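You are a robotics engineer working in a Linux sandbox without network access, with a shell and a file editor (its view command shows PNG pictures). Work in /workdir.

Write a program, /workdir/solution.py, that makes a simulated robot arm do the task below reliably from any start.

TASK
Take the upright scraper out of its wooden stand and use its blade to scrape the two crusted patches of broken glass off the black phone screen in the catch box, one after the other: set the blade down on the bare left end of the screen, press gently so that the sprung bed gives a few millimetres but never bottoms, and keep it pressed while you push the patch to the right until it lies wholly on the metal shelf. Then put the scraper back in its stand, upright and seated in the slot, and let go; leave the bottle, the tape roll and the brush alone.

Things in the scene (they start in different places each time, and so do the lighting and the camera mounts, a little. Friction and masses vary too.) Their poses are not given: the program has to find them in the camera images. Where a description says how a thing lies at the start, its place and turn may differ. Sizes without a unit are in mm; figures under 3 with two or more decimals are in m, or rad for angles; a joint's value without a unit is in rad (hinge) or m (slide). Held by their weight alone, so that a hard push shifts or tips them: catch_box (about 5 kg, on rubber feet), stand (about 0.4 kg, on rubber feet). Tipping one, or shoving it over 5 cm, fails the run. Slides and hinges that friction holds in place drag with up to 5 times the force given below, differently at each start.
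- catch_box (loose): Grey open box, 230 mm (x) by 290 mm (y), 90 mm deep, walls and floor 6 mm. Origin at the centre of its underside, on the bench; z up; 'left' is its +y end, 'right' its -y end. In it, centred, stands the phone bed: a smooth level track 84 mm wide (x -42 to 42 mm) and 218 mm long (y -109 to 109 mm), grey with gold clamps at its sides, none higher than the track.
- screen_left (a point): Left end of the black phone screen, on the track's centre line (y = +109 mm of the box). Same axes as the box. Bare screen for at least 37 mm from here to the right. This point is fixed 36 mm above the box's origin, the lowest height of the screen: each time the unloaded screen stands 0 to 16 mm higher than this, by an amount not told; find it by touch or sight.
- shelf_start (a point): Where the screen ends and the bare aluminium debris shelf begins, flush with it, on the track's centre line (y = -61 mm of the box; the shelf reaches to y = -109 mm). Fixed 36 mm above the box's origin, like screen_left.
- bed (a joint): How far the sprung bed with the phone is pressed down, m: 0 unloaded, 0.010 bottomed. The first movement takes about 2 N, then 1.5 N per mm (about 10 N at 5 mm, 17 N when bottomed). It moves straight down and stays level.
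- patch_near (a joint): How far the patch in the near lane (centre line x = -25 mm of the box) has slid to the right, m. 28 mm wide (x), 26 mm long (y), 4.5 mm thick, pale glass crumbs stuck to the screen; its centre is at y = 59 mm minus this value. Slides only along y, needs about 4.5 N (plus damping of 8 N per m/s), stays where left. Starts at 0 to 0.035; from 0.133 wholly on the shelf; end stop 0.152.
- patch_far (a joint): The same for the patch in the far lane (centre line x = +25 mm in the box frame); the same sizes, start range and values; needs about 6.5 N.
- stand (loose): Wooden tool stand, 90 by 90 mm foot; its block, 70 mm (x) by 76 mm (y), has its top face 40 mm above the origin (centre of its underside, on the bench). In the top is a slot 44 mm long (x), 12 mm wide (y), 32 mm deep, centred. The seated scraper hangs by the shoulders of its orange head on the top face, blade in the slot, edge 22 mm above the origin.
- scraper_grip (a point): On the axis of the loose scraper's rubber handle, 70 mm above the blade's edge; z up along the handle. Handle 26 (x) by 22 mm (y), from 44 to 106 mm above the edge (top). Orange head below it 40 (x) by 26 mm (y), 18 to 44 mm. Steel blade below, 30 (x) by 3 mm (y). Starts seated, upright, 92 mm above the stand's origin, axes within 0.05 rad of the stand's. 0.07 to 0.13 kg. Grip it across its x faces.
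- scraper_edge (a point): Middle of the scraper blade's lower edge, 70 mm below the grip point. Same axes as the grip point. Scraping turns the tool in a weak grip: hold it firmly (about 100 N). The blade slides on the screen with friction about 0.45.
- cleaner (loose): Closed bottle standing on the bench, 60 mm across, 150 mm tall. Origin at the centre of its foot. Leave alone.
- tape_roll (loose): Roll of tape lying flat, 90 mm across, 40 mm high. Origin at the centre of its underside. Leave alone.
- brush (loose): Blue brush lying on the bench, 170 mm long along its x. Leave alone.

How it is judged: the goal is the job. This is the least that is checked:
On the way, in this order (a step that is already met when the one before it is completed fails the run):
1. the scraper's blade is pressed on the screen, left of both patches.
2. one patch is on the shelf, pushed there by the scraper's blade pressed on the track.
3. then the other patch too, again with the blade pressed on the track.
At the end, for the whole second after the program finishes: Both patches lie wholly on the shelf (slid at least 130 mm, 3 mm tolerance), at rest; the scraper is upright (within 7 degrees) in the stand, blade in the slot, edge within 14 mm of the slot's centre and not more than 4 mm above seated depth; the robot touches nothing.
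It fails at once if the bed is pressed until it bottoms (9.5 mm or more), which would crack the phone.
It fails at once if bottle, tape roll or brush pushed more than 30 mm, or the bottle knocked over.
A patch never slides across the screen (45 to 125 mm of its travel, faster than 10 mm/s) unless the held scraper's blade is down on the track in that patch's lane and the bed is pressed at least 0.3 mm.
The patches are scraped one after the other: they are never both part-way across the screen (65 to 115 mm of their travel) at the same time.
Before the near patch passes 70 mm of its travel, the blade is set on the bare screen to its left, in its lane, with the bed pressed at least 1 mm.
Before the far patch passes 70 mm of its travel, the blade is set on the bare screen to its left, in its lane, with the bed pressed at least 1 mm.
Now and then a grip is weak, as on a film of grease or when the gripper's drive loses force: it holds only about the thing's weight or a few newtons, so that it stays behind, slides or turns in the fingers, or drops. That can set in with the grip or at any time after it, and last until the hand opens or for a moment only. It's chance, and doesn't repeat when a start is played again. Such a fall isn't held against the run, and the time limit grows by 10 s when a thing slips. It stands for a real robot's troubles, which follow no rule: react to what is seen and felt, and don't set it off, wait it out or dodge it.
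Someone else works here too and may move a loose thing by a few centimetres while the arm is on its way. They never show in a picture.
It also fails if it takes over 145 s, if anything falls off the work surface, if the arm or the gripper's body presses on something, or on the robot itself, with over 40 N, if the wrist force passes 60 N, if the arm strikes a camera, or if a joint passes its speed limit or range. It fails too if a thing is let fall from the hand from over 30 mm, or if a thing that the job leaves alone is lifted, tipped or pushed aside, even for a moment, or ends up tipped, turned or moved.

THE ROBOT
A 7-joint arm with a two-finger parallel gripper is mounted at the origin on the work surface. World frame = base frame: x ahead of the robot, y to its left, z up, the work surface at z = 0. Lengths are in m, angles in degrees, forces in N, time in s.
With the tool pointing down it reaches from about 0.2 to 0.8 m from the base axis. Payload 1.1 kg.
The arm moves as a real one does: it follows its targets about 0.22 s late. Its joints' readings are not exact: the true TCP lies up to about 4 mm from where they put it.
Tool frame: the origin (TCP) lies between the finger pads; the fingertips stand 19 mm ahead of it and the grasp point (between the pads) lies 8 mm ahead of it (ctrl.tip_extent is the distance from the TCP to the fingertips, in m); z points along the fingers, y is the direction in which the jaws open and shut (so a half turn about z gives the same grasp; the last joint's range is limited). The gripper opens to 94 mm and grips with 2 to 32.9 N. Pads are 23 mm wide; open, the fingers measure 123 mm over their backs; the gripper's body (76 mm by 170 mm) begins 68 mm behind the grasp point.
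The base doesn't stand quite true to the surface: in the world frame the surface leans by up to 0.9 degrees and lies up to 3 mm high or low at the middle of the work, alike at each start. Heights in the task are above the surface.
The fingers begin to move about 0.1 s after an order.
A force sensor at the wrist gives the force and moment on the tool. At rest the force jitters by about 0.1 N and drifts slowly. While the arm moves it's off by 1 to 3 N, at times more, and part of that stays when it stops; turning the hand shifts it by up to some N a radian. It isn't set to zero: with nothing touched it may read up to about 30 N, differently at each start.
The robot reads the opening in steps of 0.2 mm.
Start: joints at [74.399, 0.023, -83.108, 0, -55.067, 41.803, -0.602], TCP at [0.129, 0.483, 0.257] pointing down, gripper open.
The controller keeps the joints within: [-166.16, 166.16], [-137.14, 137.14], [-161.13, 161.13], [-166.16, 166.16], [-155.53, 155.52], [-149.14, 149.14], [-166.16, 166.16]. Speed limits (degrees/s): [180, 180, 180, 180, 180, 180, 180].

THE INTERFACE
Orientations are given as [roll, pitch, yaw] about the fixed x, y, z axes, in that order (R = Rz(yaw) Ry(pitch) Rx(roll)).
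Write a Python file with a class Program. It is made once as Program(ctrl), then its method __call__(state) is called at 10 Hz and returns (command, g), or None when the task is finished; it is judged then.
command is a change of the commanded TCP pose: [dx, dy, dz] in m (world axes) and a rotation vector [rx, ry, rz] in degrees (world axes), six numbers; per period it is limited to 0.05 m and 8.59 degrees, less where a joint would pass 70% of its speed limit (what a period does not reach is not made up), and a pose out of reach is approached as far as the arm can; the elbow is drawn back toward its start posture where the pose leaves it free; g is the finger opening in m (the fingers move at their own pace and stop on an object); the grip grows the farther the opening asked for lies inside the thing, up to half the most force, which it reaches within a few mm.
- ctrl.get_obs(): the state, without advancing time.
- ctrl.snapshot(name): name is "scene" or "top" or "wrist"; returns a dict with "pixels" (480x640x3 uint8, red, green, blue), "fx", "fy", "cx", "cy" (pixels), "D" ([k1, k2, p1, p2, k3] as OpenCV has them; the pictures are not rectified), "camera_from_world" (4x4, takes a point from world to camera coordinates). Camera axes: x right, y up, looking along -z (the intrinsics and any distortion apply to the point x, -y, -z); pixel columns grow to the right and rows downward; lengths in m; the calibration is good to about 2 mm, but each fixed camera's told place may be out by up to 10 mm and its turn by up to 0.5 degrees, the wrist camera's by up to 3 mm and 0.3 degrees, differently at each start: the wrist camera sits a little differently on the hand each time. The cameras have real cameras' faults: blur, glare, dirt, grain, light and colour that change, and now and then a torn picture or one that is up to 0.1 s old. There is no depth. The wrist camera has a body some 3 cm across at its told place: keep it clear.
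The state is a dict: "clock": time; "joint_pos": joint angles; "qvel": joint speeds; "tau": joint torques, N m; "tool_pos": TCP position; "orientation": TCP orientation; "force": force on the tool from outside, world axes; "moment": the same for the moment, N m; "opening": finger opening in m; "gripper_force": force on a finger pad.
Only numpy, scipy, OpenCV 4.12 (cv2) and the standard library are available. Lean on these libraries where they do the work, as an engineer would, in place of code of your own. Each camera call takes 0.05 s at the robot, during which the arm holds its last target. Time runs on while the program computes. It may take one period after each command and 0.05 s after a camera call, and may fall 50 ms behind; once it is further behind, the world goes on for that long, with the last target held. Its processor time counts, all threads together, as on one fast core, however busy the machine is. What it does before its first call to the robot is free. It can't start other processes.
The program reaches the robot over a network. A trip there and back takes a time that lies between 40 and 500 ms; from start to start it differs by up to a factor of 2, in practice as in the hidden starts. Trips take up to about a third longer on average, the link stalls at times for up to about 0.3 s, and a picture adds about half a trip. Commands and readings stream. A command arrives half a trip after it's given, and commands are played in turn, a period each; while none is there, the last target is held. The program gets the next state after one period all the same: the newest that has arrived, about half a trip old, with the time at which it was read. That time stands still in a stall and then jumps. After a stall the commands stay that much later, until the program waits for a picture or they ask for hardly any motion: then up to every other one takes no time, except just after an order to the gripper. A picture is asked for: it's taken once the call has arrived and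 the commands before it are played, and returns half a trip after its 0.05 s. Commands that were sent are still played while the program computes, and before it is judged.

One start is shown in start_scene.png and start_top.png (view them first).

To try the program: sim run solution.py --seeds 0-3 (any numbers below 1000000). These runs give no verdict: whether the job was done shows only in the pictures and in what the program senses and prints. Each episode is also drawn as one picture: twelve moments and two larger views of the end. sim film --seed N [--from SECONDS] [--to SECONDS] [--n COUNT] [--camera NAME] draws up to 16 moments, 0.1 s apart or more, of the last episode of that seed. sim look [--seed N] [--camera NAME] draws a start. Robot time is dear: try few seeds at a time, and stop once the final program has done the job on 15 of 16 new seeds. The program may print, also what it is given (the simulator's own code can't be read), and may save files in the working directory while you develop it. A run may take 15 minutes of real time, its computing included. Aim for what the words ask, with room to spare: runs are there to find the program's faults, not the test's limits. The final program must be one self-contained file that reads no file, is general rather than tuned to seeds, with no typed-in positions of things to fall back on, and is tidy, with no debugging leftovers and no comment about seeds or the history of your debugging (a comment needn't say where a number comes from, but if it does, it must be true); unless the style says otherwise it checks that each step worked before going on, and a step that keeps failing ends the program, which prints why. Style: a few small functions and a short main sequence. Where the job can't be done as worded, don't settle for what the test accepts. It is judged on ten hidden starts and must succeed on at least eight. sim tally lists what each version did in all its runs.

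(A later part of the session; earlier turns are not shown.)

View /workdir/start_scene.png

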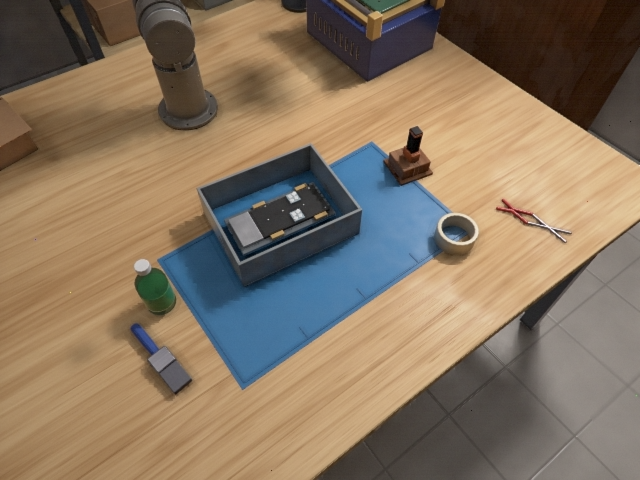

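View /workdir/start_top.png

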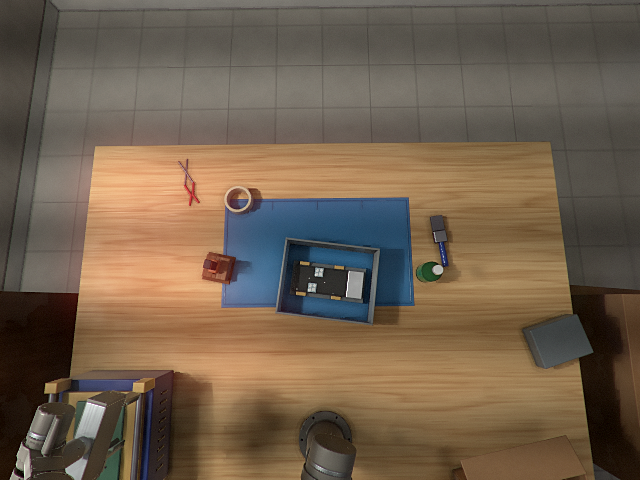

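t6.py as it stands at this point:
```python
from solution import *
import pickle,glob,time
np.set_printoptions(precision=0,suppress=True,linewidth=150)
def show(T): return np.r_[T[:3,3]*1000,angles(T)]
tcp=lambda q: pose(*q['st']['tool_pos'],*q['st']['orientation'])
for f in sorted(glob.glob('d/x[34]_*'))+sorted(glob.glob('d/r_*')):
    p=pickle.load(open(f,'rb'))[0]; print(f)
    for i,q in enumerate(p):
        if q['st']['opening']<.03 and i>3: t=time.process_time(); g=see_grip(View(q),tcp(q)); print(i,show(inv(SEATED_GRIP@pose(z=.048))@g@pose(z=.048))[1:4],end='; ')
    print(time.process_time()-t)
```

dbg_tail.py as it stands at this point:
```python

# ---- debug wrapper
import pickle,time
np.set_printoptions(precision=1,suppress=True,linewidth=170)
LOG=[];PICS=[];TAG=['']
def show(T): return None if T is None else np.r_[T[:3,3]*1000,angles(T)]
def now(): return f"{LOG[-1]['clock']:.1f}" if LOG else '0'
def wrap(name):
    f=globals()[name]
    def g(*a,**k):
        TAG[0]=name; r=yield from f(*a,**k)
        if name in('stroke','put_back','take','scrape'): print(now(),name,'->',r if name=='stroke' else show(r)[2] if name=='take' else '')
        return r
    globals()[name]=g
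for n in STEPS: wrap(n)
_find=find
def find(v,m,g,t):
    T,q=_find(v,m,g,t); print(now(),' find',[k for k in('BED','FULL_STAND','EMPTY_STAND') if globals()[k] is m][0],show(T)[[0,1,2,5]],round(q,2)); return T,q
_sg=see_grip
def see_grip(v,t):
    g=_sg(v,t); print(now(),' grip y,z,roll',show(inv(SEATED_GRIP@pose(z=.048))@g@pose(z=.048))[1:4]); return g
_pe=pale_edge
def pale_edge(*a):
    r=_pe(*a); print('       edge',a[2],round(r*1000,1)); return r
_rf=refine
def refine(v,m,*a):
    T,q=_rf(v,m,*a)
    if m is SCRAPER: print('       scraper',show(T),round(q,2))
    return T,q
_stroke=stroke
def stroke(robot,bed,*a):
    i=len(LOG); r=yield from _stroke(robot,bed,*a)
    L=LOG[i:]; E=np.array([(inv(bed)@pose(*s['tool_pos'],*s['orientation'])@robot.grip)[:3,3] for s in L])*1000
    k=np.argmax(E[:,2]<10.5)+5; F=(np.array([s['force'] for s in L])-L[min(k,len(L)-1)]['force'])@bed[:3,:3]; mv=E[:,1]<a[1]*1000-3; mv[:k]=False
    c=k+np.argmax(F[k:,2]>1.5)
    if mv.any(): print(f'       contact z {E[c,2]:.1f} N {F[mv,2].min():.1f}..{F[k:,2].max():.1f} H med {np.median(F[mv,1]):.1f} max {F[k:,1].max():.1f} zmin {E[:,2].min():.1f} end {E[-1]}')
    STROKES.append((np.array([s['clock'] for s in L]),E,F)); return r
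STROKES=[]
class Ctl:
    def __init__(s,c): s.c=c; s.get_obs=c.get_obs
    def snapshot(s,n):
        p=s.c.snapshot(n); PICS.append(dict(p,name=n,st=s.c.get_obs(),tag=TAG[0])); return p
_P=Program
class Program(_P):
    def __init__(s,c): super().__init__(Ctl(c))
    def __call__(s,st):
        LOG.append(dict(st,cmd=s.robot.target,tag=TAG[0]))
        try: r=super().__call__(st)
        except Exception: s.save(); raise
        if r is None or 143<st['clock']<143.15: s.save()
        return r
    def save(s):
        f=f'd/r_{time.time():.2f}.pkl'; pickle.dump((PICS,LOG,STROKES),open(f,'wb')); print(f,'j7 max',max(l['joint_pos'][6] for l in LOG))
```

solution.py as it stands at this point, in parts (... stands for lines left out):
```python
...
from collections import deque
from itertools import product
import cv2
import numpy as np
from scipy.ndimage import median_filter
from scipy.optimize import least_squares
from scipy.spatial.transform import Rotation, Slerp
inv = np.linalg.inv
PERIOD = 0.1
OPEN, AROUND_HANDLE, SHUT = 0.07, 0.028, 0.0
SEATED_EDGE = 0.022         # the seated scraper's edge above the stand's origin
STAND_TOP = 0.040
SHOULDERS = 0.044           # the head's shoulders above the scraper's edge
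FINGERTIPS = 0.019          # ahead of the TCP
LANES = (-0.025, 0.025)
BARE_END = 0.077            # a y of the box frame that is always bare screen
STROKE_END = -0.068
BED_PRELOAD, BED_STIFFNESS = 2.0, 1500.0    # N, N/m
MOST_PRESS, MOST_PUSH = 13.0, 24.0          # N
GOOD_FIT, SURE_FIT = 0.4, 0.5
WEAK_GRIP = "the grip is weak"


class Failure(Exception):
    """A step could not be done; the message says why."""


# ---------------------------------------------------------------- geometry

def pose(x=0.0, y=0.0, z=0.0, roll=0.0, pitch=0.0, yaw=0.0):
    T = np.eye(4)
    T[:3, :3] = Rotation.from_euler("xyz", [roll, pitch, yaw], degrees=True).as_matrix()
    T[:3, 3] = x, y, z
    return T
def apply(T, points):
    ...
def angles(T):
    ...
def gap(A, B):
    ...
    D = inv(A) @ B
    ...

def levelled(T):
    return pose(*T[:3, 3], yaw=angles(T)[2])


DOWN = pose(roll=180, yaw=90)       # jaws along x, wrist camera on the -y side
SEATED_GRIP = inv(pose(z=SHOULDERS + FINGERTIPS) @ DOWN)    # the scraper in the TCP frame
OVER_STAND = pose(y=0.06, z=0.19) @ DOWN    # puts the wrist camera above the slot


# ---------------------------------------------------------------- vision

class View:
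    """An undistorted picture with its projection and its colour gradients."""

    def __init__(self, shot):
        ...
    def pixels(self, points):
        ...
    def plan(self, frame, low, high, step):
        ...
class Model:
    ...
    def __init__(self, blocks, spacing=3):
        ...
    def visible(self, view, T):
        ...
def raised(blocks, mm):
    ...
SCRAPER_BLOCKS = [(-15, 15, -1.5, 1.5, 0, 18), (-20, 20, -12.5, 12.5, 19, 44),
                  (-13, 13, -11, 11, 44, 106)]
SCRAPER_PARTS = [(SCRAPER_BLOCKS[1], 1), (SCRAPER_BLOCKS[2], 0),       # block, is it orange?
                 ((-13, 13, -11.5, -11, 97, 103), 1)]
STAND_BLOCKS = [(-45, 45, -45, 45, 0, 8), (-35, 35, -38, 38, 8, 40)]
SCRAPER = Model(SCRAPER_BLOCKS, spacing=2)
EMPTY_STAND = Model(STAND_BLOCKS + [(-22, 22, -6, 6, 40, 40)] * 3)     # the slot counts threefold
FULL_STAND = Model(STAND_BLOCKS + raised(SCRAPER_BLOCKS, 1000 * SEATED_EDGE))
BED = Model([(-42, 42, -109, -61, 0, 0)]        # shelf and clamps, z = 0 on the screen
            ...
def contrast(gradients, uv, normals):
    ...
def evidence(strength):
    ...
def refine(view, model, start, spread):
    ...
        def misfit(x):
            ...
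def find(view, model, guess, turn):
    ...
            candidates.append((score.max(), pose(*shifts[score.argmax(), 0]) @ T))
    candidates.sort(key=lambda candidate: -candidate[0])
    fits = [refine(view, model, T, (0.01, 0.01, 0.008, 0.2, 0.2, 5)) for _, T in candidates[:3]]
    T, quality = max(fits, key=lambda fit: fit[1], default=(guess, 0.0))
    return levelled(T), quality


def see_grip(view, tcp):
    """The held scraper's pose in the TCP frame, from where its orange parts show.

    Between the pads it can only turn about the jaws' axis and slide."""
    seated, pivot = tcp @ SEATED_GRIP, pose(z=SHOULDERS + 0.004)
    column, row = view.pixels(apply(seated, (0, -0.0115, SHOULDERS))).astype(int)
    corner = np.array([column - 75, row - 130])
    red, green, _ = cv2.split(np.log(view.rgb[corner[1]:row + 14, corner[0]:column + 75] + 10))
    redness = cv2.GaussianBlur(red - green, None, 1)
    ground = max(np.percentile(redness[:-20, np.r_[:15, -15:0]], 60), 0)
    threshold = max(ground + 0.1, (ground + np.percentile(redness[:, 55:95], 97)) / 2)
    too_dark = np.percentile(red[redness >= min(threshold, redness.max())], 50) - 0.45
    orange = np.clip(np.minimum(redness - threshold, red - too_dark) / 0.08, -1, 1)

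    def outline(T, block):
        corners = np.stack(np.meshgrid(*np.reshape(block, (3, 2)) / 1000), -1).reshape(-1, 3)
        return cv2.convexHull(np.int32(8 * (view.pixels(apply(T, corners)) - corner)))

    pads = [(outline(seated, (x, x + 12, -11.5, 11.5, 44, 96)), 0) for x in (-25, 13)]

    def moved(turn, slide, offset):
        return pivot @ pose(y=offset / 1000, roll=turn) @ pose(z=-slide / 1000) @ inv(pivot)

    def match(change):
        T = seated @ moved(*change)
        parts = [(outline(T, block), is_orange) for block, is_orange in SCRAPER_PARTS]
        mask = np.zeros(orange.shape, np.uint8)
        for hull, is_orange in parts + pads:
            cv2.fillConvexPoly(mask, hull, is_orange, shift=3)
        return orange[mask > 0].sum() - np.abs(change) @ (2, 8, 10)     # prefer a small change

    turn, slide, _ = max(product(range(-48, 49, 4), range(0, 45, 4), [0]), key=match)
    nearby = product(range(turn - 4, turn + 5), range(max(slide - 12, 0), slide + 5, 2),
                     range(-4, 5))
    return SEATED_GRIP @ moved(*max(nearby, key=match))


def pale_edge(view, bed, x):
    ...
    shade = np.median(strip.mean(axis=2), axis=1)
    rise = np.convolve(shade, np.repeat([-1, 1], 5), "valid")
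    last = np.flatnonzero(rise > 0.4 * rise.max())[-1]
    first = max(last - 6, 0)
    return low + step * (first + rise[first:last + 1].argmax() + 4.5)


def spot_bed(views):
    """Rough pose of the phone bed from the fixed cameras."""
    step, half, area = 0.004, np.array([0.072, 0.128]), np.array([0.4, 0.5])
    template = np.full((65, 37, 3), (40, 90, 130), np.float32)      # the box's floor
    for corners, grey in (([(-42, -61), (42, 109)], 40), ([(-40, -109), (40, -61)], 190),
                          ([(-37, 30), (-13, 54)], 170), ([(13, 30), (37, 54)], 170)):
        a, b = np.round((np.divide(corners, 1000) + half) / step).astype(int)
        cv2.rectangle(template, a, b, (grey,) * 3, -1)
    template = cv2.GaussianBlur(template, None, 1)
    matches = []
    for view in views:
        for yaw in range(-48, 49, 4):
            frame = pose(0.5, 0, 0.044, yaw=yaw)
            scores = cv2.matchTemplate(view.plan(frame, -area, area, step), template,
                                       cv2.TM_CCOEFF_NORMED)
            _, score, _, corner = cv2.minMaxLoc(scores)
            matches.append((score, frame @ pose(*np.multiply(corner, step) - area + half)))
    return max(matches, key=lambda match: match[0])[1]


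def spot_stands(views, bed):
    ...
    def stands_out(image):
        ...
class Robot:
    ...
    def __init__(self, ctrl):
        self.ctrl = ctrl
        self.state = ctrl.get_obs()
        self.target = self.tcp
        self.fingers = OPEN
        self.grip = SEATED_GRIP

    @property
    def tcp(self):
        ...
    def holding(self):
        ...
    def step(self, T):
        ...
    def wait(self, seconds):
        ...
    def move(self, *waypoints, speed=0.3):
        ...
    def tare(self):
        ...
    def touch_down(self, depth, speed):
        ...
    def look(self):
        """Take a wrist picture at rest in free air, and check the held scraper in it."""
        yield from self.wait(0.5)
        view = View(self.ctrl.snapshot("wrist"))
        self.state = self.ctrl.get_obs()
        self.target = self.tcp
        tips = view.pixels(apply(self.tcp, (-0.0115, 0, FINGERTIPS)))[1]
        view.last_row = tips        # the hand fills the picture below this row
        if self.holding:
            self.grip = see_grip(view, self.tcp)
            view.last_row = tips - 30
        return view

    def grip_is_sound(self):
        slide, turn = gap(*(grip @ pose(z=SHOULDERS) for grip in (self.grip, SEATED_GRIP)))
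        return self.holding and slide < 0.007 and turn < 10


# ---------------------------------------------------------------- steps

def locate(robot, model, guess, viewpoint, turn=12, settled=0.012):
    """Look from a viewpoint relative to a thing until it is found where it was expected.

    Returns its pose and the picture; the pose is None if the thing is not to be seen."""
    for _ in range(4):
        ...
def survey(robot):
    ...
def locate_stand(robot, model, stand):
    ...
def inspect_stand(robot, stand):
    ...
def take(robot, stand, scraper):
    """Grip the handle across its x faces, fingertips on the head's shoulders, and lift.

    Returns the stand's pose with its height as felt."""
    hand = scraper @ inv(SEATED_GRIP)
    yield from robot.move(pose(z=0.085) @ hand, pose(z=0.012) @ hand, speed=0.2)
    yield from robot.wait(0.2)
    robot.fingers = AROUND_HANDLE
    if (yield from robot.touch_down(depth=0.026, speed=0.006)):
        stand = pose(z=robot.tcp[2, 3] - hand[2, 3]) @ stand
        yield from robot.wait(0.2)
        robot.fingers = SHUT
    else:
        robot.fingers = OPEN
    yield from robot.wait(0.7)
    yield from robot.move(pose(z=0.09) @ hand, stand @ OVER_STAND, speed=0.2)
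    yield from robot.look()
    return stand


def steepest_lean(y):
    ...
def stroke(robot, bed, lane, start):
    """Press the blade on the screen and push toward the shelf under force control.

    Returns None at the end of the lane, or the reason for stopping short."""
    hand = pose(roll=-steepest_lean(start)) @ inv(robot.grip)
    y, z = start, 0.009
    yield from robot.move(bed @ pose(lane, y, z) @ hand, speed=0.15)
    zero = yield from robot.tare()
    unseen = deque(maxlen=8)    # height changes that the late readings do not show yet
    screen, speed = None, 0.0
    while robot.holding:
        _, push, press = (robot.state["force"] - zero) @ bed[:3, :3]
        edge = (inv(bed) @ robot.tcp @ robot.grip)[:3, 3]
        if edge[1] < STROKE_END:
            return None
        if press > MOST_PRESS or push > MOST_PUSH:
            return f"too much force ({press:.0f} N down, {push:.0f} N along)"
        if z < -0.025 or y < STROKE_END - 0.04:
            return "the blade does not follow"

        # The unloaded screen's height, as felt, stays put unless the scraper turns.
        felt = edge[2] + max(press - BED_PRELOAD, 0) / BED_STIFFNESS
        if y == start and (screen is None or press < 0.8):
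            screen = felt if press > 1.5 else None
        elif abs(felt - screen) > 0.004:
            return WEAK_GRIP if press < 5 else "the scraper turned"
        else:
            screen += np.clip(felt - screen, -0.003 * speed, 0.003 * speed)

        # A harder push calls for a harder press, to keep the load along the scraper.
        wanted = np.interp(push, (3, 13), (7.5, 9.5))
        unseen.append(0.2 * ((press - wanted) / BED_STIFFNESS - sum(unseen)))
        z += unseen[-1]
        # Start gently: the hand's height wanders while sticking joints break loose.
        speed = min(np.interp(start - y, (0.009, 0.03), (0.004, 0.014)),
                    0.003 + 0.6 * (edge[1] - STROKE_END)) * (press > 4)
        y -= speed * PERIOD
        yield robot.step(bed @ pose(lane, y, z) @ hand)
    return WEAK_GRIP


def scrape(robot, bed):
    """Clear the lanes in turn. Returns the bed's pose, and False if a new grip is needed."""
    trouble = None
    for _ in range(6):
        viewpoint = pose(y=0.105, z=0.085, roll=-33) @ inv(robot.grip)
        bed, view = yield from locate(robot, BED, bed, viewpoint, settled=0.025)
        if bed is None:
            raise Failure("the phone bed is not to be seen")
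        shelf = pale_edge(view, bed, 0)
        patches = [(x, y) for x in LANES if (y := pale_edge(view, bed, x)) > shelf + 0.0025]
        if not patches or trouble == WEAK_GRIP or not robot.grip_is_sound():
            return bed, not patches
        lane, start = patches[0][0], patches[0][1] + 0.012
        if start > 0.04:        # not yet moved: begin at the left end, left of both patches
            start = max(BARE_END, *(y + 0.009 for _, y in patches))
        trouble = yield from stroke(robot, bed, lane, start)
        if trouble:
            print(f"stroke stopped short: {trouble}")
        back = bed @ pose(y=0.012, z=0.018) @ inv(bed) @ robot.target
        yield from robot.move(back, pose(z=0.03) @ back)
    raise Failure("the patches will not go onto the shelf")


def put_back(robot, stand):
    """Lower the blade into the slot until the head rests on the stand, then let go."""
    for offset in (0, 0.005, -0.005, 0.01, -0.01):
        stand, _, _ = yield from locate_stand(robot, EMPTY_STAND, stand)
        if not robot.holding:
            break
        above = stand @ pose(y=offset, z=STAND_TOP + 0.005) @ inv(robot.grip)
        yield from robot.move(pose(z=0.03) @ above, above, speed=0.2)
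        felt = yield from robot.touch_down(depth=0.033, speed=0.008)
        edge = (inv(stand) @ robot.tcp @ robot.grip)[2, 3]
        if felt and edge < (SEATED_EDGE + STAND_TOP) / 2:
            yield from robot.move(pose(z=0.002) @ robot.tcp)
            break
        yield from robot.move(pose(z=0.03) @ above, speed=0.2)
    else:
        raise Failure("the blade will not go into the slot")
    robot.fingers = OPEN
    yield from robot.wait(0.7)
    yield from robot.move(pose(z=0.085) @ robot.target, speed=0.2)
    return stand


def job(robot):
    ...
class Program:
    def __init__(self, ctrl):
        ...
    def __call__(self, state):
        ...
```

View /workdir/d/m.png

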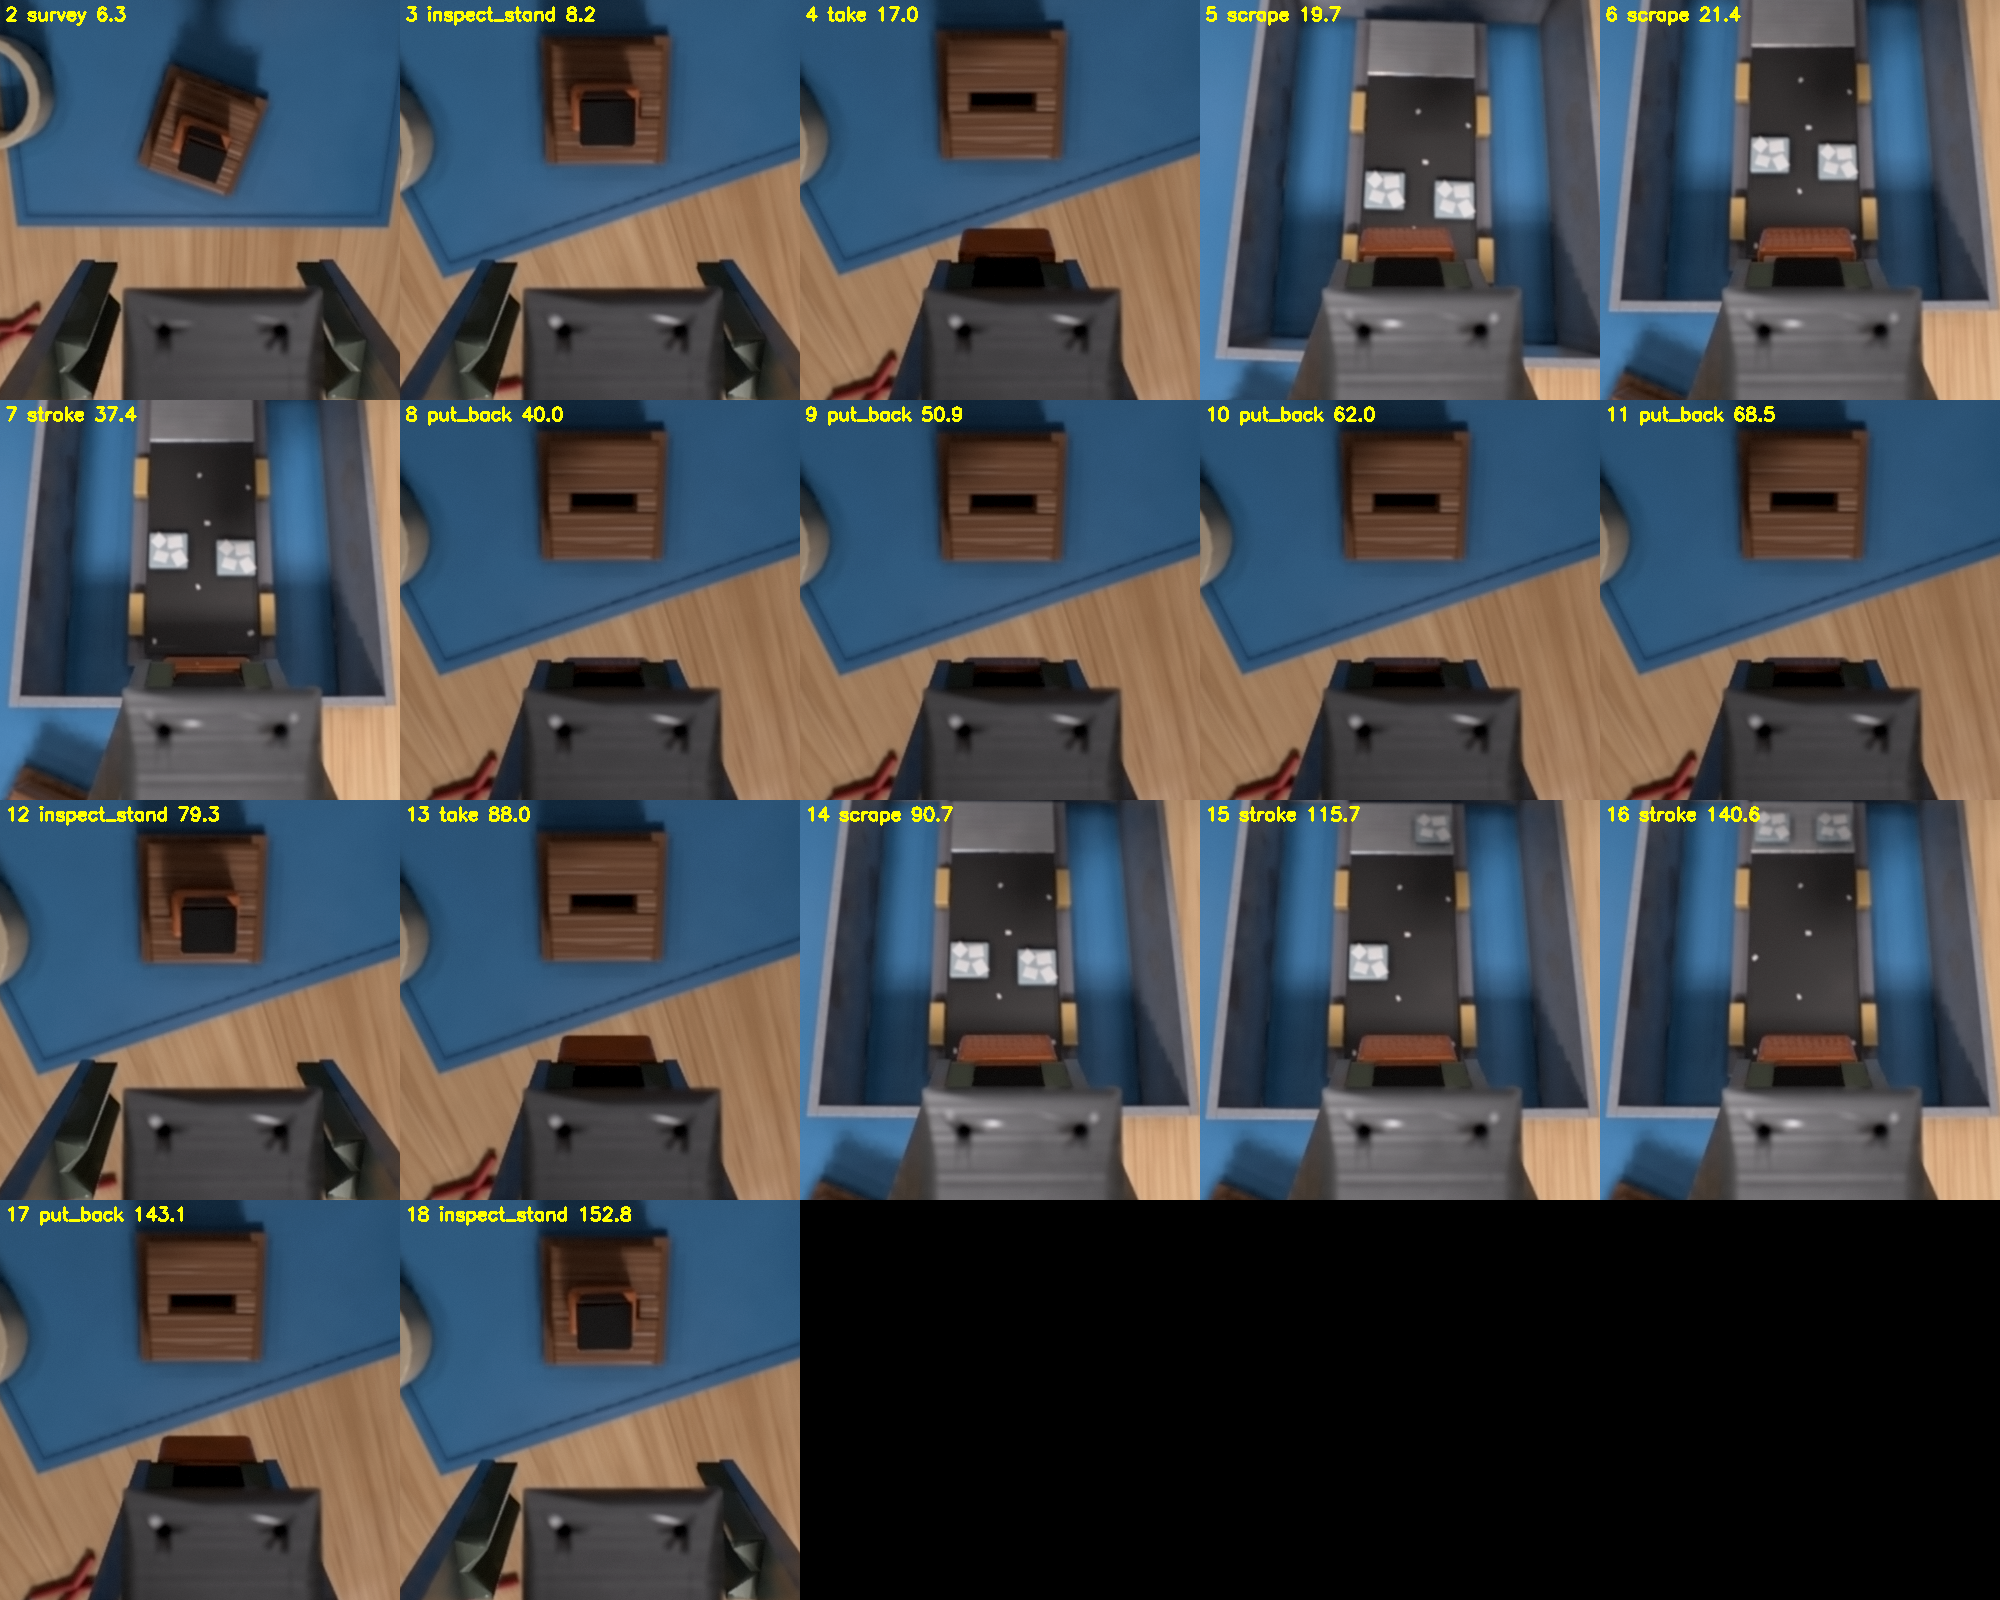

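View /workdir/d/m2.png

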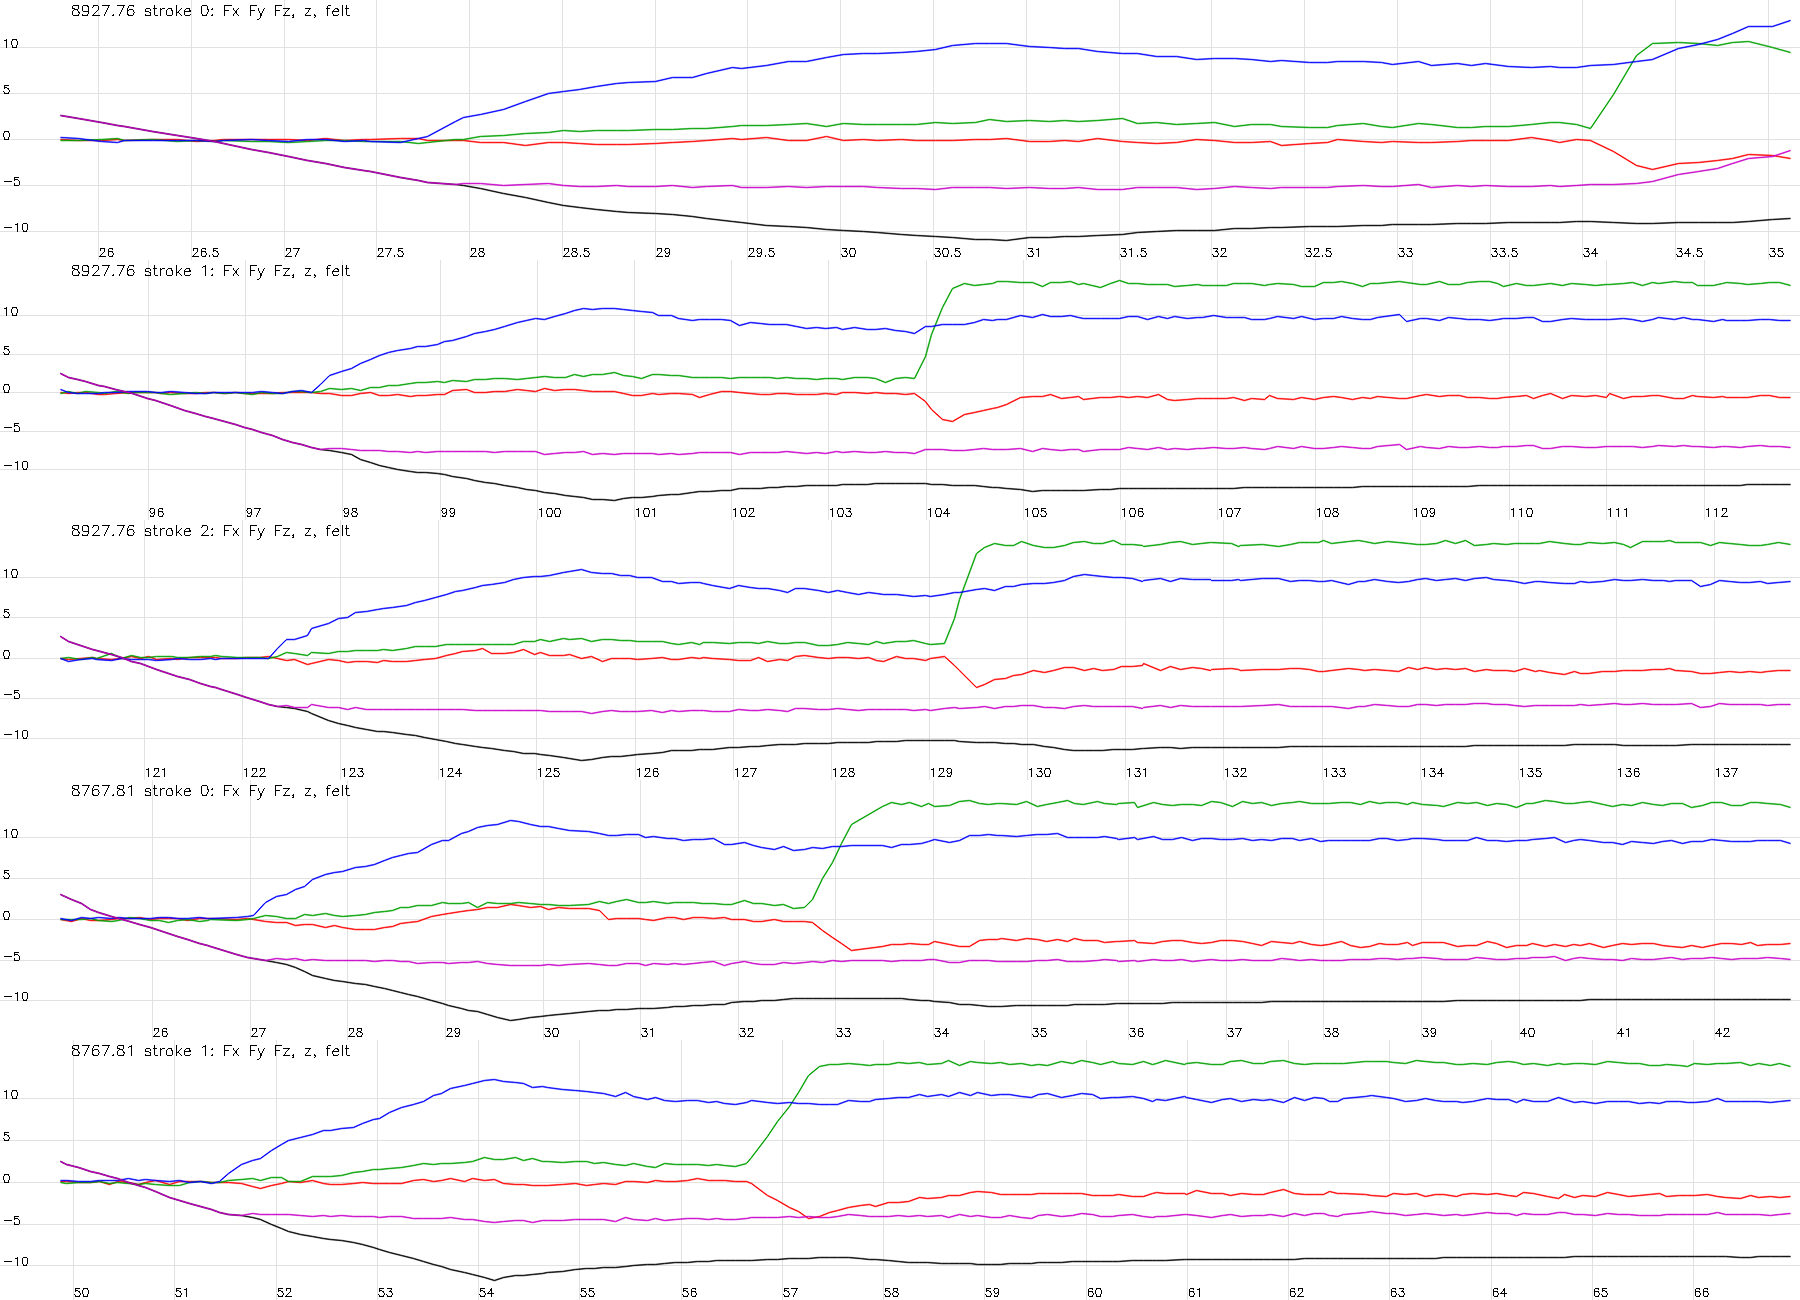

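```bash
cd /workdir; python3 - <<'E'
import pickle,glob,numpy as np
np.set_printoptions(precision=1,suppress=True)
p,l,S=pickle.load(open(glob.glob('d/r_*8927.76*')[0],'rb'))
f0=[s for s in l if s['clock']>25][0]['force']
for s in l:
    t=s['clock']
    if 33.9<t<36.6 or 13<t<15 or 84<t<86: print(round(t,1),s['force']-f0,round(s['gripper_force'],1),s['tool_pos']*1000,s['cmd'][:3,3]*1000,s['opening'])
import cv2
cv2.imwrite('d/m.png',np.hstack([cv2.resize(np.clip(p[i]['pixels'][250:340,250:400,::-1]*1.6,0,255).astype('u1'),None,fx=3.4,fy=3.4,interpolation=cv2.INTER_CUBIC) for i in (6,14,7,10)]))
E
```

View /workdir/d/m.png

```text
13.1 [-0.3 -0.3  0.7] 0.2 [572.  236.9  86.3] [573.3 236.3  82.6] 0.027939000000000002
13.2 [-0.6 -0.4  0.5] 0.0 [572.1 236.9  85.7] [573.3 236.3  82. ] 0.027939000000000002
13.3 [-0.9 -0.6  2.1] 0.7 [572.3 237.   85.1] [573.3 236.3  81.4] 0.027939000000000002
13.4 [-0.9 -0.7  2.8] 1.0 [572.4 237.1  85.1] [573.3 236.3  80.8] 0.027939000000000002
13.5 [-1.2 -0.6  4.2] 1.8 [572.9 237.2  84.9] [573.3 236.3  80.2] 0.027939000000000002
13.6 [-2.1 -0.7  5.8] 2.8 [573.2 237.4  84.9] [573.3 236.3  80.2] 0.027939000000000002
13.7 [-2.3 -0.8  8. ] 3.7 [573.5 237.5  84.8] [573.3 236.3  80.2] 0.027939000000000002
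13.8 [-2.8 -1.   9.6] 4.4 [573.7 237.6  84.8] [573.3 236.3  80.2] 0.027939000000000002
13.9 [-3.2 -1.1 10.8] 5.1 [573.9 237.7  84.7] [573.3 236.3  80.2] 0.027939000000000002
14.0 [-3.5 -0.9 12.3] 5.9 [574.2 237.8  84.7] [573.3 236.3  80.2] 0.027939000000000002
14.1 [-4.  -1.  14.1] 6.7 [574.4 237.9  84.7] [573.3 236.3  80.2] 0.027939000000000002
14.2 [-4.  -1.  15.2] 7.2 [574.7 238.   84.6] [573.3 236.3  80.2] 0.027939000000000002
14.3 [-3.8 -1.1 15.3] 7.3 [574.8 238.   84.6] [573.3 236.3  80.2] 0.027939000000000002
14.4 [-2.6 -1.8 15.1] 28.2 [575.5 238.2  84.7] [573.3 236.3  80.2] 0.025929
14.5 [-2.6 -2.  15.4] 28.3 [575.5 238.2  84.7] [573.3 236.3  82.8] 0.025929
14.6 [-2.6 -2.  15.4] 28.3 [575.5 238.2  84.7] [573.3 236.3  90.2] 0.025929
14.7 [-2.6 -2.1 15.3] 28.3 [575.5 238.2  84.7] [573.3 236.3 101.4] 0.025929
14.8 [-2.6 -2.1 15.4] 28.3 [575.5 238.2  84.7] [573.3 236.3 115.7] 0.025929
14.9 [-2.7 -1.9 15.4] 28.3 [575.5 238.2  84.7] [573.3 236.3 132. ] 0.025929
34.0 [0.1 1.5 7.9] 16.4 [444.4  76.4  94.7] [444.3  63.8  98.9] 0.025929
34.0 [-0.   1.2  8.1] 16.5 [444.5  75.4  94.7] [444.3  62.4  98.9] 0.025929
34.2 [-1.4  4.7  8.2] 16.5 [444.6  74.2  94.6] [444.4  61.   98.9] 0.025929
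34.3 [-3.1  9.   8.5] 16.5 [444.7  73.6  94.6] [444.4  59.6  98.9] 0.025929
34.4 [-3.6 10.2  8.8] 16.5 [444.9  73.1  94.7] [444.5  58.2  98.9] 0.025929
34.5 [-2.9 10.4  9.9] 16.5 [445.   71.8  94.8] [444.5  56.8  98.9] 0.025929
34.6 [-2.8 10.3 10.4] 16.5 [445.   70.6  94.8] [444.6  55.4  99. ] 0.025929
34.7 [-2.5 10.1 10.9] 16.4 [445.1  69.5  94.9] [444.7  54.   99.1] 0.025929
34.8 [-2.4 10.4 11.6] 16.5 [445.1  68.5  95. ] [444.7  52.6  99.4] 0.025929
34.9 [-1.9 10.5 12.4] 16.4 [445.2  67.6  95. ] [444.8  51.2  99.6] 0.025929
35.0 [-2.1  9.9 12.4] 16.5 [445.3  65.6  95.2] [444.8  49.8  99.9] 0.025929
35.1 [-2.3  9.3 13.1] 16.5 [445.4  64.1  95.4] [444.9  48.4 100.2] 0.025929
35.2 [-2.7  9.  13.2] 16.5 [445.5  62.9  95.5] [444.7  52.9 106.9] 0.025929
35.3 [-2.5  8.7 13.7] 16.5 [445.6  61.   95.7] [444.4  60.4 122.4] 0.025929
35.4 [-2.6  8.5 13.8] 16.5 [445.7  59.3  95.9] [444.4  60.4 140.1] 0.025929
35.5 [-2.6  7.9 14. ] 16.5 [445.8  58.2  96.1] [444.4  60.4 148.2] 0.025929
35.6 [-2.6  7.6 13.8] 16.5 [445.9  56.7  96.3] [446.   65.6 151.4] 0.025929
35.6 [-2.6  7.6 13.7] 16.6 [445.9  55.9  96.4] [450.2  78.5 159.3] 0.025929
35.8 [-1.8  8.1 11.8] 17.6 [445.9  54.8  97.7] [455.5  95.3 169.5] 0.025929
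35.9 [1.  6.8 3.6] 17.7 [445.7  54.5 102.3] [460.9 112.1 179.8] 0.025929
36.0 [ 1.   5.1 -0.4] 17.6 [445.6  54.7 105.2] [465.  125.  187.7] 0.025929
36.1 [-0.2  0.4  0.4] 17.4 [442.4  54.3 126.3] [466.6 130.1 190.9] 0.025929
36.2 [0.3 0.4 0.7] 17.4 [443.7  56.4 134.2] [466.6 130.1 190.9] 0.025929
36.3 [ 0.5 -0.1 -0.2] 17.4 [447.3  64.3 148.4] [466.6 130.1 190.9] 0.025929
36.4 [-0.5 -1.1 -0.1] 17.4 [451.4  77.6 160.6] [466.6 130.1 190.9] 0.025929
36.5 [ 0.1 -1.5  0.1] 17.4 [456.1  91.8 171.1] [466.6 130.1 190.9] 0.025929
84.2 [0.  0.  0.7] 0.0 [571.2 241.8  86.1] [571.8 242.1  81.9] 0.027939000000000002
84.2 [-0.4 -0.1  0.7] 0.0 [571.3 241.9  85.6] [571.8 242.1  81.3] 0.027939000000000002
84.3 [-0.5 -0.4  1.7] 0.5 [571.4 241.9  85.1] [571.8 242.1  80.7] 0.027939000000000002
84.4 [-0.6 -0.4  2.4] 0.9 [571.5 242.   85. ] [571.8 242.1  80.1] 0.027939000000000002
84.5 [-1.  -0.8  3.8] 1.5 [571.9 242.1  84.9] [571.8 242.1  79.5] 0.027939000000000002
84.6 [-1.7 -0.7  5.5] 2.3 [572.1 242.2  84.9] [571.8 242.1  79.5] 0.027939000000000002
84.7 [-2.1 -0.9  7.6] 3.3 [572.3 242.3  84.8] [571.8 242.1  79.5] 0.027939000000000002
84.8 [-2.6 -0.9  9.9] 4.3 [572.6 242.4  84.7] [571.8 242.1  79.5] 0.027939000000000002
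84.9 [-2.6 -0.8 10.4] 4.7 [572.7 242.5  84.7] [571.8 242.1  79.5] 0.027939000000000002
85.0 [-3.2 -1.  13.1] 6.0 [573.1 242.6  84.6] [571.8 242.1  79.5] 0.027939000000000002
85.1 [-3.5 -1.2 14.3] 6.6 [573.2 242.7  84.6] [571.8 242.1  79.5] 0.027939000000000002
85.3 [-4.6 -1.5 16.8] 7.8 [573.2 242.7  84.6] [571.8 242.1  79.5] 0.027939000000000002
85.4 [-1.1 -4.  17.1] 8.8 [573.7 242.7  84.6] [571.8 242.1  79.5] 0.026532
85.5 [-4.4 -2.7 18.4] 31.9 [573.9 242.7  84.6] [571.8 242.1  79.5] 0.025929
85.5 [-4.3 -2.7 18.4] 31.9 [573.9 242.7  84.6] [571.8 242.1  82.1] 0.025929
85.7 [-4.3 -2.6 18.4] 31.9 [573.9 242.7  84.6] [571.8 242.1  89.4] 0.025929
85.7 [-4.3 -2.6 18.5] 31.9 [573.9 242.7  84.6] [571.8 242.1 100.4] 0.025929
85.8 [-4.3 -2.6 18.5] 31.9 [573.9 242.7  84.6] [571.8 242.1 114.3] 0.025929
86.0 [-4.2 -2.5 18.4] 31.9 [573.9 242.7  84.6] [571.8 242.1 130.4] 0.025929
```

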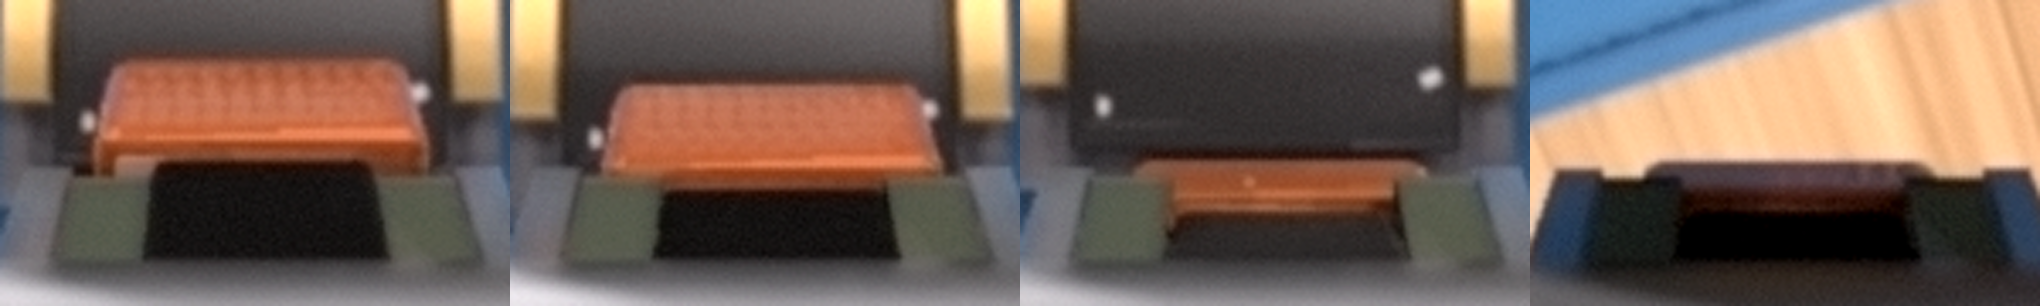

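```bash
cd /workdir; cat > ed.py <<'E'
s=open('solution.py').read()
def rep(a,b):
    global s
    assert a in s,a
    s=s.replace(a,b)
def between(a,b,new):
    global s
    i=s.index(a); j=s.index(b,i); s=s[:i]+new+s[j:]
def save(): open('solution.py','w').write(s)
E
python3 - <<'E'
from ed import *
between("def see_grip","def spot_bed",'''def see_grip(view, tcp, before):
    """The held scraper's pose in the TCP frame, from where its orange parts show.

    Between the pads it can only turn about the jaws' axis and slide. The pose it had
    before stands unless the picture speaks clearly against it."""
    seated, pivot = tcp @ SEATED_GRIP, pose(z=SHOULDERS + 0.004)
    column, row = view.pixels(apply(seated, (0, -0.0115, SHOULDERS))).astype(int)
    corner = np.array([column - 75, row - 130])
    red, green, _ = cv2.split(np.log(view.rgb[corner[1]:row + 14, corner[0]:column + 75] + 10))
    redness = cv2.GaussianBlur(red - green, None, 1)
    ground = max(np.percentile(redness[:, np.r_[:15, -15:0]], 85), 0)
    threshold = max(ground + 0.1, (ground + np.percentile(redness[:, 55:95], 97)) / 2)
    too_dark = np.median(red[redness >= min(threshold, redness.max())]) - 0.45
    orange = np.clip(np.minimum(redness - threshold, red - too_dark) / 0.08, -1, 1)

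    def outline(T, block):
        corners = np.stack(np.meshgrid(*np.reshape(block, (3, 2)) / 1000), -1).reshape(-1, 3)
        return cv2.convexHull(np.int32(8 * (view.pixels(apply(T, corners)) - corner)))

    pads = [(outline(seated, (x, x + 12, -11.5, 11.5, 44, 96)), 0) for x in (-25, 13)]

    def overlap(grip):
        parts = [(outline(tcp @ grip, block), is_orange) for block, is_orange in SCRAPER_PARTS]
        mask = np.zeros(orange.shape, np.uint8)
        for hull, is_orange in parts + pads:
            cv2.fillConvexPoly(mask, hull, is_orange, shift=3)
        return orange[mask > 0].sum()

    def moved(turn, slide, offset):
        change = pose(y=offset / 1000, roll=turn) @ pose(z=-slide / 1000)
        return SEATED_GRIP @ pivot @ change @ inv(pivot)

    def merit(change):
        return overlap(moved(*change)) - np.abs(change) @ (2, 8, 10)     # prefer a small change

    turn, slide, _ = max(product(range(-48, 49, 4), range(0, 45, 4), [0]), key=merit)
    nearby = product(range(turn - 4, turn + 5), range(max(slide - 8, 0), slide + 5, 2),
                     range(-3, 4))
    grip = moved(*max(nearby, key=merit))
    return grip if overlap(grip) > overlap(before) + 400 else before


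def dark_end(view, frame, top, bottom):
    """Going down a frame's y axis from top to bottom, the y where black first turns paler."""
    step = 0.0005
    strip = view.plan(frame, (-0.008, bottom), (0.008, top), step)
    shade = np.log(np.median(strip.max(axis=2), axis=1) + 20)
    rise = np.convolve(shade, np.repeat([-1, 1], 8), "valid")
    last = np.flatnonzero(rise >= min(0.45 * rise.max(), rise.max()))[-1]
    first = max(last - 10, 0)
    return bottom + step * (first + rise[first:last + 1].argmax() + 7.5)


def screen_end(view, bed, x):
    """The y where the bare screen ends along a lane: at a patch, or else at the shelf."""
    return dark_end(view, bed @ pose(x, z=0.003), 0.08, -0.075)


def handle_end(view, tcp):
    """Where the black handle is seen to meet the head, along the seated scraper's axis."""
    return dark_end(view, tcp @ SEATED_GRIP @ pose(y=-0.011, roll=90), 0.06, 0.015)


''')
rep("        self.grip = SEATED_GRIP\n","        self.grip = SEATED_GRIP\n        self.seated_at = self.handle_at = SHOULDERS     # handle_end when gripped, and last seen\n")
rep("            self.grip = see_grip(view, self.tcp)\n","            self.grip = see_grip(view, self.tcp, self.grip)\n            self.handle_at = handle_end(view, self.tcp)\n")
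between("    def grip_is_sound","# ----------------------------------------------------------"+"------ steps",'''    def shut(self):
        """Grip the scraper where it stands, and note how it shows between the fingers."""
        self.fingers, self.grip = SHUT, SEATED_GRIP
        yield from self.wait(0.4)
        view = View(self.ctrl.snapshot("wrist"))
        self.state = self.ctrl.get_obs()
        self.seated_at = handle_end(view, self.tcp)

    def grip_is_sound(self):
        """Whether the scraper is straight and still has its shoulders on the fingertips."""
        return (self.holding and gap(self.grip, SEATED_GRIP)[1] < 7
                and self.seated_at - self.handle_at < 0.0025)


''')
rep('''        yield from robot.wait(0.2)
        robot.fingers = SHUT
    else:
        robot.fingers = OPEN
    yield from robot.wait(0.7)
''','''        yield from robot.wait(0.2)
        yield from robot.shut()
    else:
        robot.fingers = OPEN
        yield from robot.wait(0.7)
''')
rep("""    hand = pose(roll=-steepest_lean(start)) @ inv(robot.grip)
""","""    hand = pose(roll=-steepest_lean(start)) @ inv(SEATED_GRIP)
    hand[:3, 3] -= (hand @ robot.grip)[:3, 3]       # the hand's pose relative to the edge
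""")
rep("""        elif abs(felt - screen) > 0.004:
            return WEAK_GRIP if press < 5 else "the scraper turned"
""","""        elif not -0.003 < felt - screen < 0.0017:
            return SLIP
""")
rep('WEAK_GRIP = "the grip is weak"','SLIP = "the scraper slipped"'); rep("WEAK_GRIP","SLIP")
rep("wanted = np.interp(push, (3, 13), (7.5, 9.5))","wanted = max(np.interp(start - y, (0.006, 0.016), (6.5, 8)), min(5.5 + 0.3 * push, 9.3))")
rep("(0.004, 0.014))","(0.0035, 0.013))")
rep("(press > 4)","(press > 3.5)")
rep("viewpoint = pose(y=0.105, z=0.085, roll=-33) @ inv(robot.grip)\n        bed, view = yield from locate(robot, BED, bed, viewpoint, settled=0.025)","bed, view = yield from locate(robot, BED, bed, OVER_BED, settled=0.025)")
rep("puts the wrist camera above the slot\n","puts the wrist camera above the slot\nOVER_BED = pose(y=0.105, z=0.085, roll=-33) @ inv(SEATED_GRIP)\n")
rep("pale_edge","screen_end")
rep("yield from robot.move(pose(z=0.03) @ above, above, speed=0.2)\n        felt = yield from robot.touch_down(depth=0.033, speed=0.008)","yield from robot.move(pose(z=0.03) @ above, above, speed=0.2)\n        felt = yield from robot.touch_down(depth=0.033, speed=0.01)")
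save()
d=open('dbg_tail.py').read().replace('pale_edge','screen_end').replace("see_grip(v,t)","see_grip(v,t,b)").replace("_sg(v,t)","_sg(v,t,b)").replace("@pose(z=.048))[1:4])","@pose(z=.048))[1:4],'handle',round(1000*handle_end(v,t),1))").replace("show(r)[2] if name=='take'","(show(r)[2].round(1),round(a[0].seated_at*1000,1)) if name=='take'")
open('dbg_tail.py','w').write(d)
E
cat > t6.py <<'E'
import pickle,glob,time
exec(open('solution.py').read().replace("    return grip if overlap","    view.m=overlap(grip)-overlap(before); view.g=grip\n    return grip if overlap"))
np.set_printoptions(precision=0,suppress=True,linewidth=150)
def show(T): return np.r_[T[:3,3]*1000,angles(T)]
tcp=lambda q: pose(*q['st']['tool_pos'],*q['st']['orientation'])
import sys
for f in sorted(glob.glob('d/x[34]_*'))+sorted(glob.glob('d/r_*')):
    p=pickle.load(open(f,'rb'))[0]; print(f); g=SEATED_GRIP
    for i,q in enumerate(p):
        if q['st']['opening']<.03 and i>3: v=View(q); g=see_grip(v,tcp(q),g); print(i,show(inv(SEATED_GRIP@pose(z=.048))@v.g@pose(z=.048))[1:4],int(v.m),'h',round(handle_end(v,tcp(q))*1000,1),end='; ')
        else: g=SEATED_GRIP
    print()
E
python3 t6.py
```

```text
d/x3_1799216476.70.pkl
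4 [-2. -6. -7.] 1629 h 34.8; 5 [-1. -8. -7.] 7 h 34.8; 6 [  1. -12.  -2.] 386 h 34.2; 7 [  1. -12.  -3.] 521 h 34.8; 8 [-1. -8. -3.] 164 h 34.2; 9 [ 4. -2. 26.] 3208 h 56.2; 10 [ 5. -4. 26.] 64 h 56.2; 11 [ 2. -2. 52.] 1408 h 54.8; 12 [ 2. -1. 52.] 53 h 46.2; 13 [ 0.  0. 51.] -18 h 31.2; 
d/x4_1799216729.02.pkl
4 [ 3. -4. -6.] 228 h 46.2; 5 [ 0. -0. -3.] 153 h 46.2; 6 [ 2. -2. -2.] 149 h 45.8; 7 [1. 0. 0.] 223 h 46.8; 8 [  1.   0. -11.] 827 h 48.8; 9 [ -2.  -4. -16.] 1791 h 38.2; 10 [ -1.  -2. -12.] 613 h 41.2; 11 [ -1.  -2. -14.] 56 h 41.2; 12 [ -4.  -8. -16.] 1839 h 31.2; 13 [ -2.  -6. -13.] 814 h 35.8; 
d/x4_1799217102.20.pkl
4 [ 1. -0. -6.] 246 h 46.2; 5 [ 2. -2. -5.] 198 h 46.8; 6 [ 3. -4. -3.] 160 h 46.2; 7 [ 1. -0. -3.] 156 h 46.8; 8 [ 1.  0. -4.] 166 h 46.8; 9 [ 1. -0.  3.] 465 h 46.8; 10 [ 2. -4.  7.] 316 h 45.8; 11 [ 1. -0.  3.] 0 h 45.8; 12 [1. 0. 9.] 356 h 46.2; 13 [ 1.  0. 10.] 479 h 46.2; 
d/r_1799217834.19.pkl
4 [-3. -2.  1.] 1086 h 36.3; 5 [-3.  0.  2.] 136 h 38.2; 
d/r_1799218106.09.pkl
4 [ -2. -12.   0.] 2078 h 29.2; 5 [ -2. -10.   0.] 213 h 30.8; 7 [ 1. -6.  0.] 403 h 41.7; 8 [-1.  0. -1.] 129 h 42.7; 9 [ 0. -0.  3.] 604 h 44.8; 10 [-1.  0.  5.] 101 h 42.7; 11 [-1. -2.  1.] 542 h 41.7; 13 [-2. -2. -1.] 963 h 37.8; 14 [-1. -6.  0.] 143 h 37.2; 16 [-1. -8.  0.] 1279 h 35.8; 17 [-3.  0.  1.] 246 h 39.2; 18 [-3. -4. -1.] 71 h 34.8; 
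d/r_1799218767.81.pkl
4 [0. 0. 1.] 5 h 45.8; 5 [ 1.  0. -1.] 202 h 47.2; 6 [1. 0. 1.] 248 h 46.2; 7 [ 1. -0.  3.] 463 h 46.8; 8 [1. 0. 4.] 57 h 47.2; 
d/r_1799218927.76.pkl
4 [ 1. -6.  0.] 454 h 40.8; 5 [ 0. -2.  0.] 64 h 42.7; 6 [-0. -4. -1.] 27 h 41.2; 7 [ 3.  0. 20.] 3199 h 52.8; 8 [ 3.  0. 27.] 577 h 54.2; 9 [ 3.  0. 27.] 0 h 55.2; 10 [ 3.  0. 27.] 0 h 53.8; 11 [ 3.  0. 27.] 0 h 54.2; 13 [2. 0. 0.] 512 h 48.8; 14 [2. 0. 4.] 110 h 50.2; 15 [2. 0. 1.] 4 h 48.2; 16 [1. 0. 0.] 69 h 47.8; 17 [2. 0. 1.] 3 h 48.8;
```

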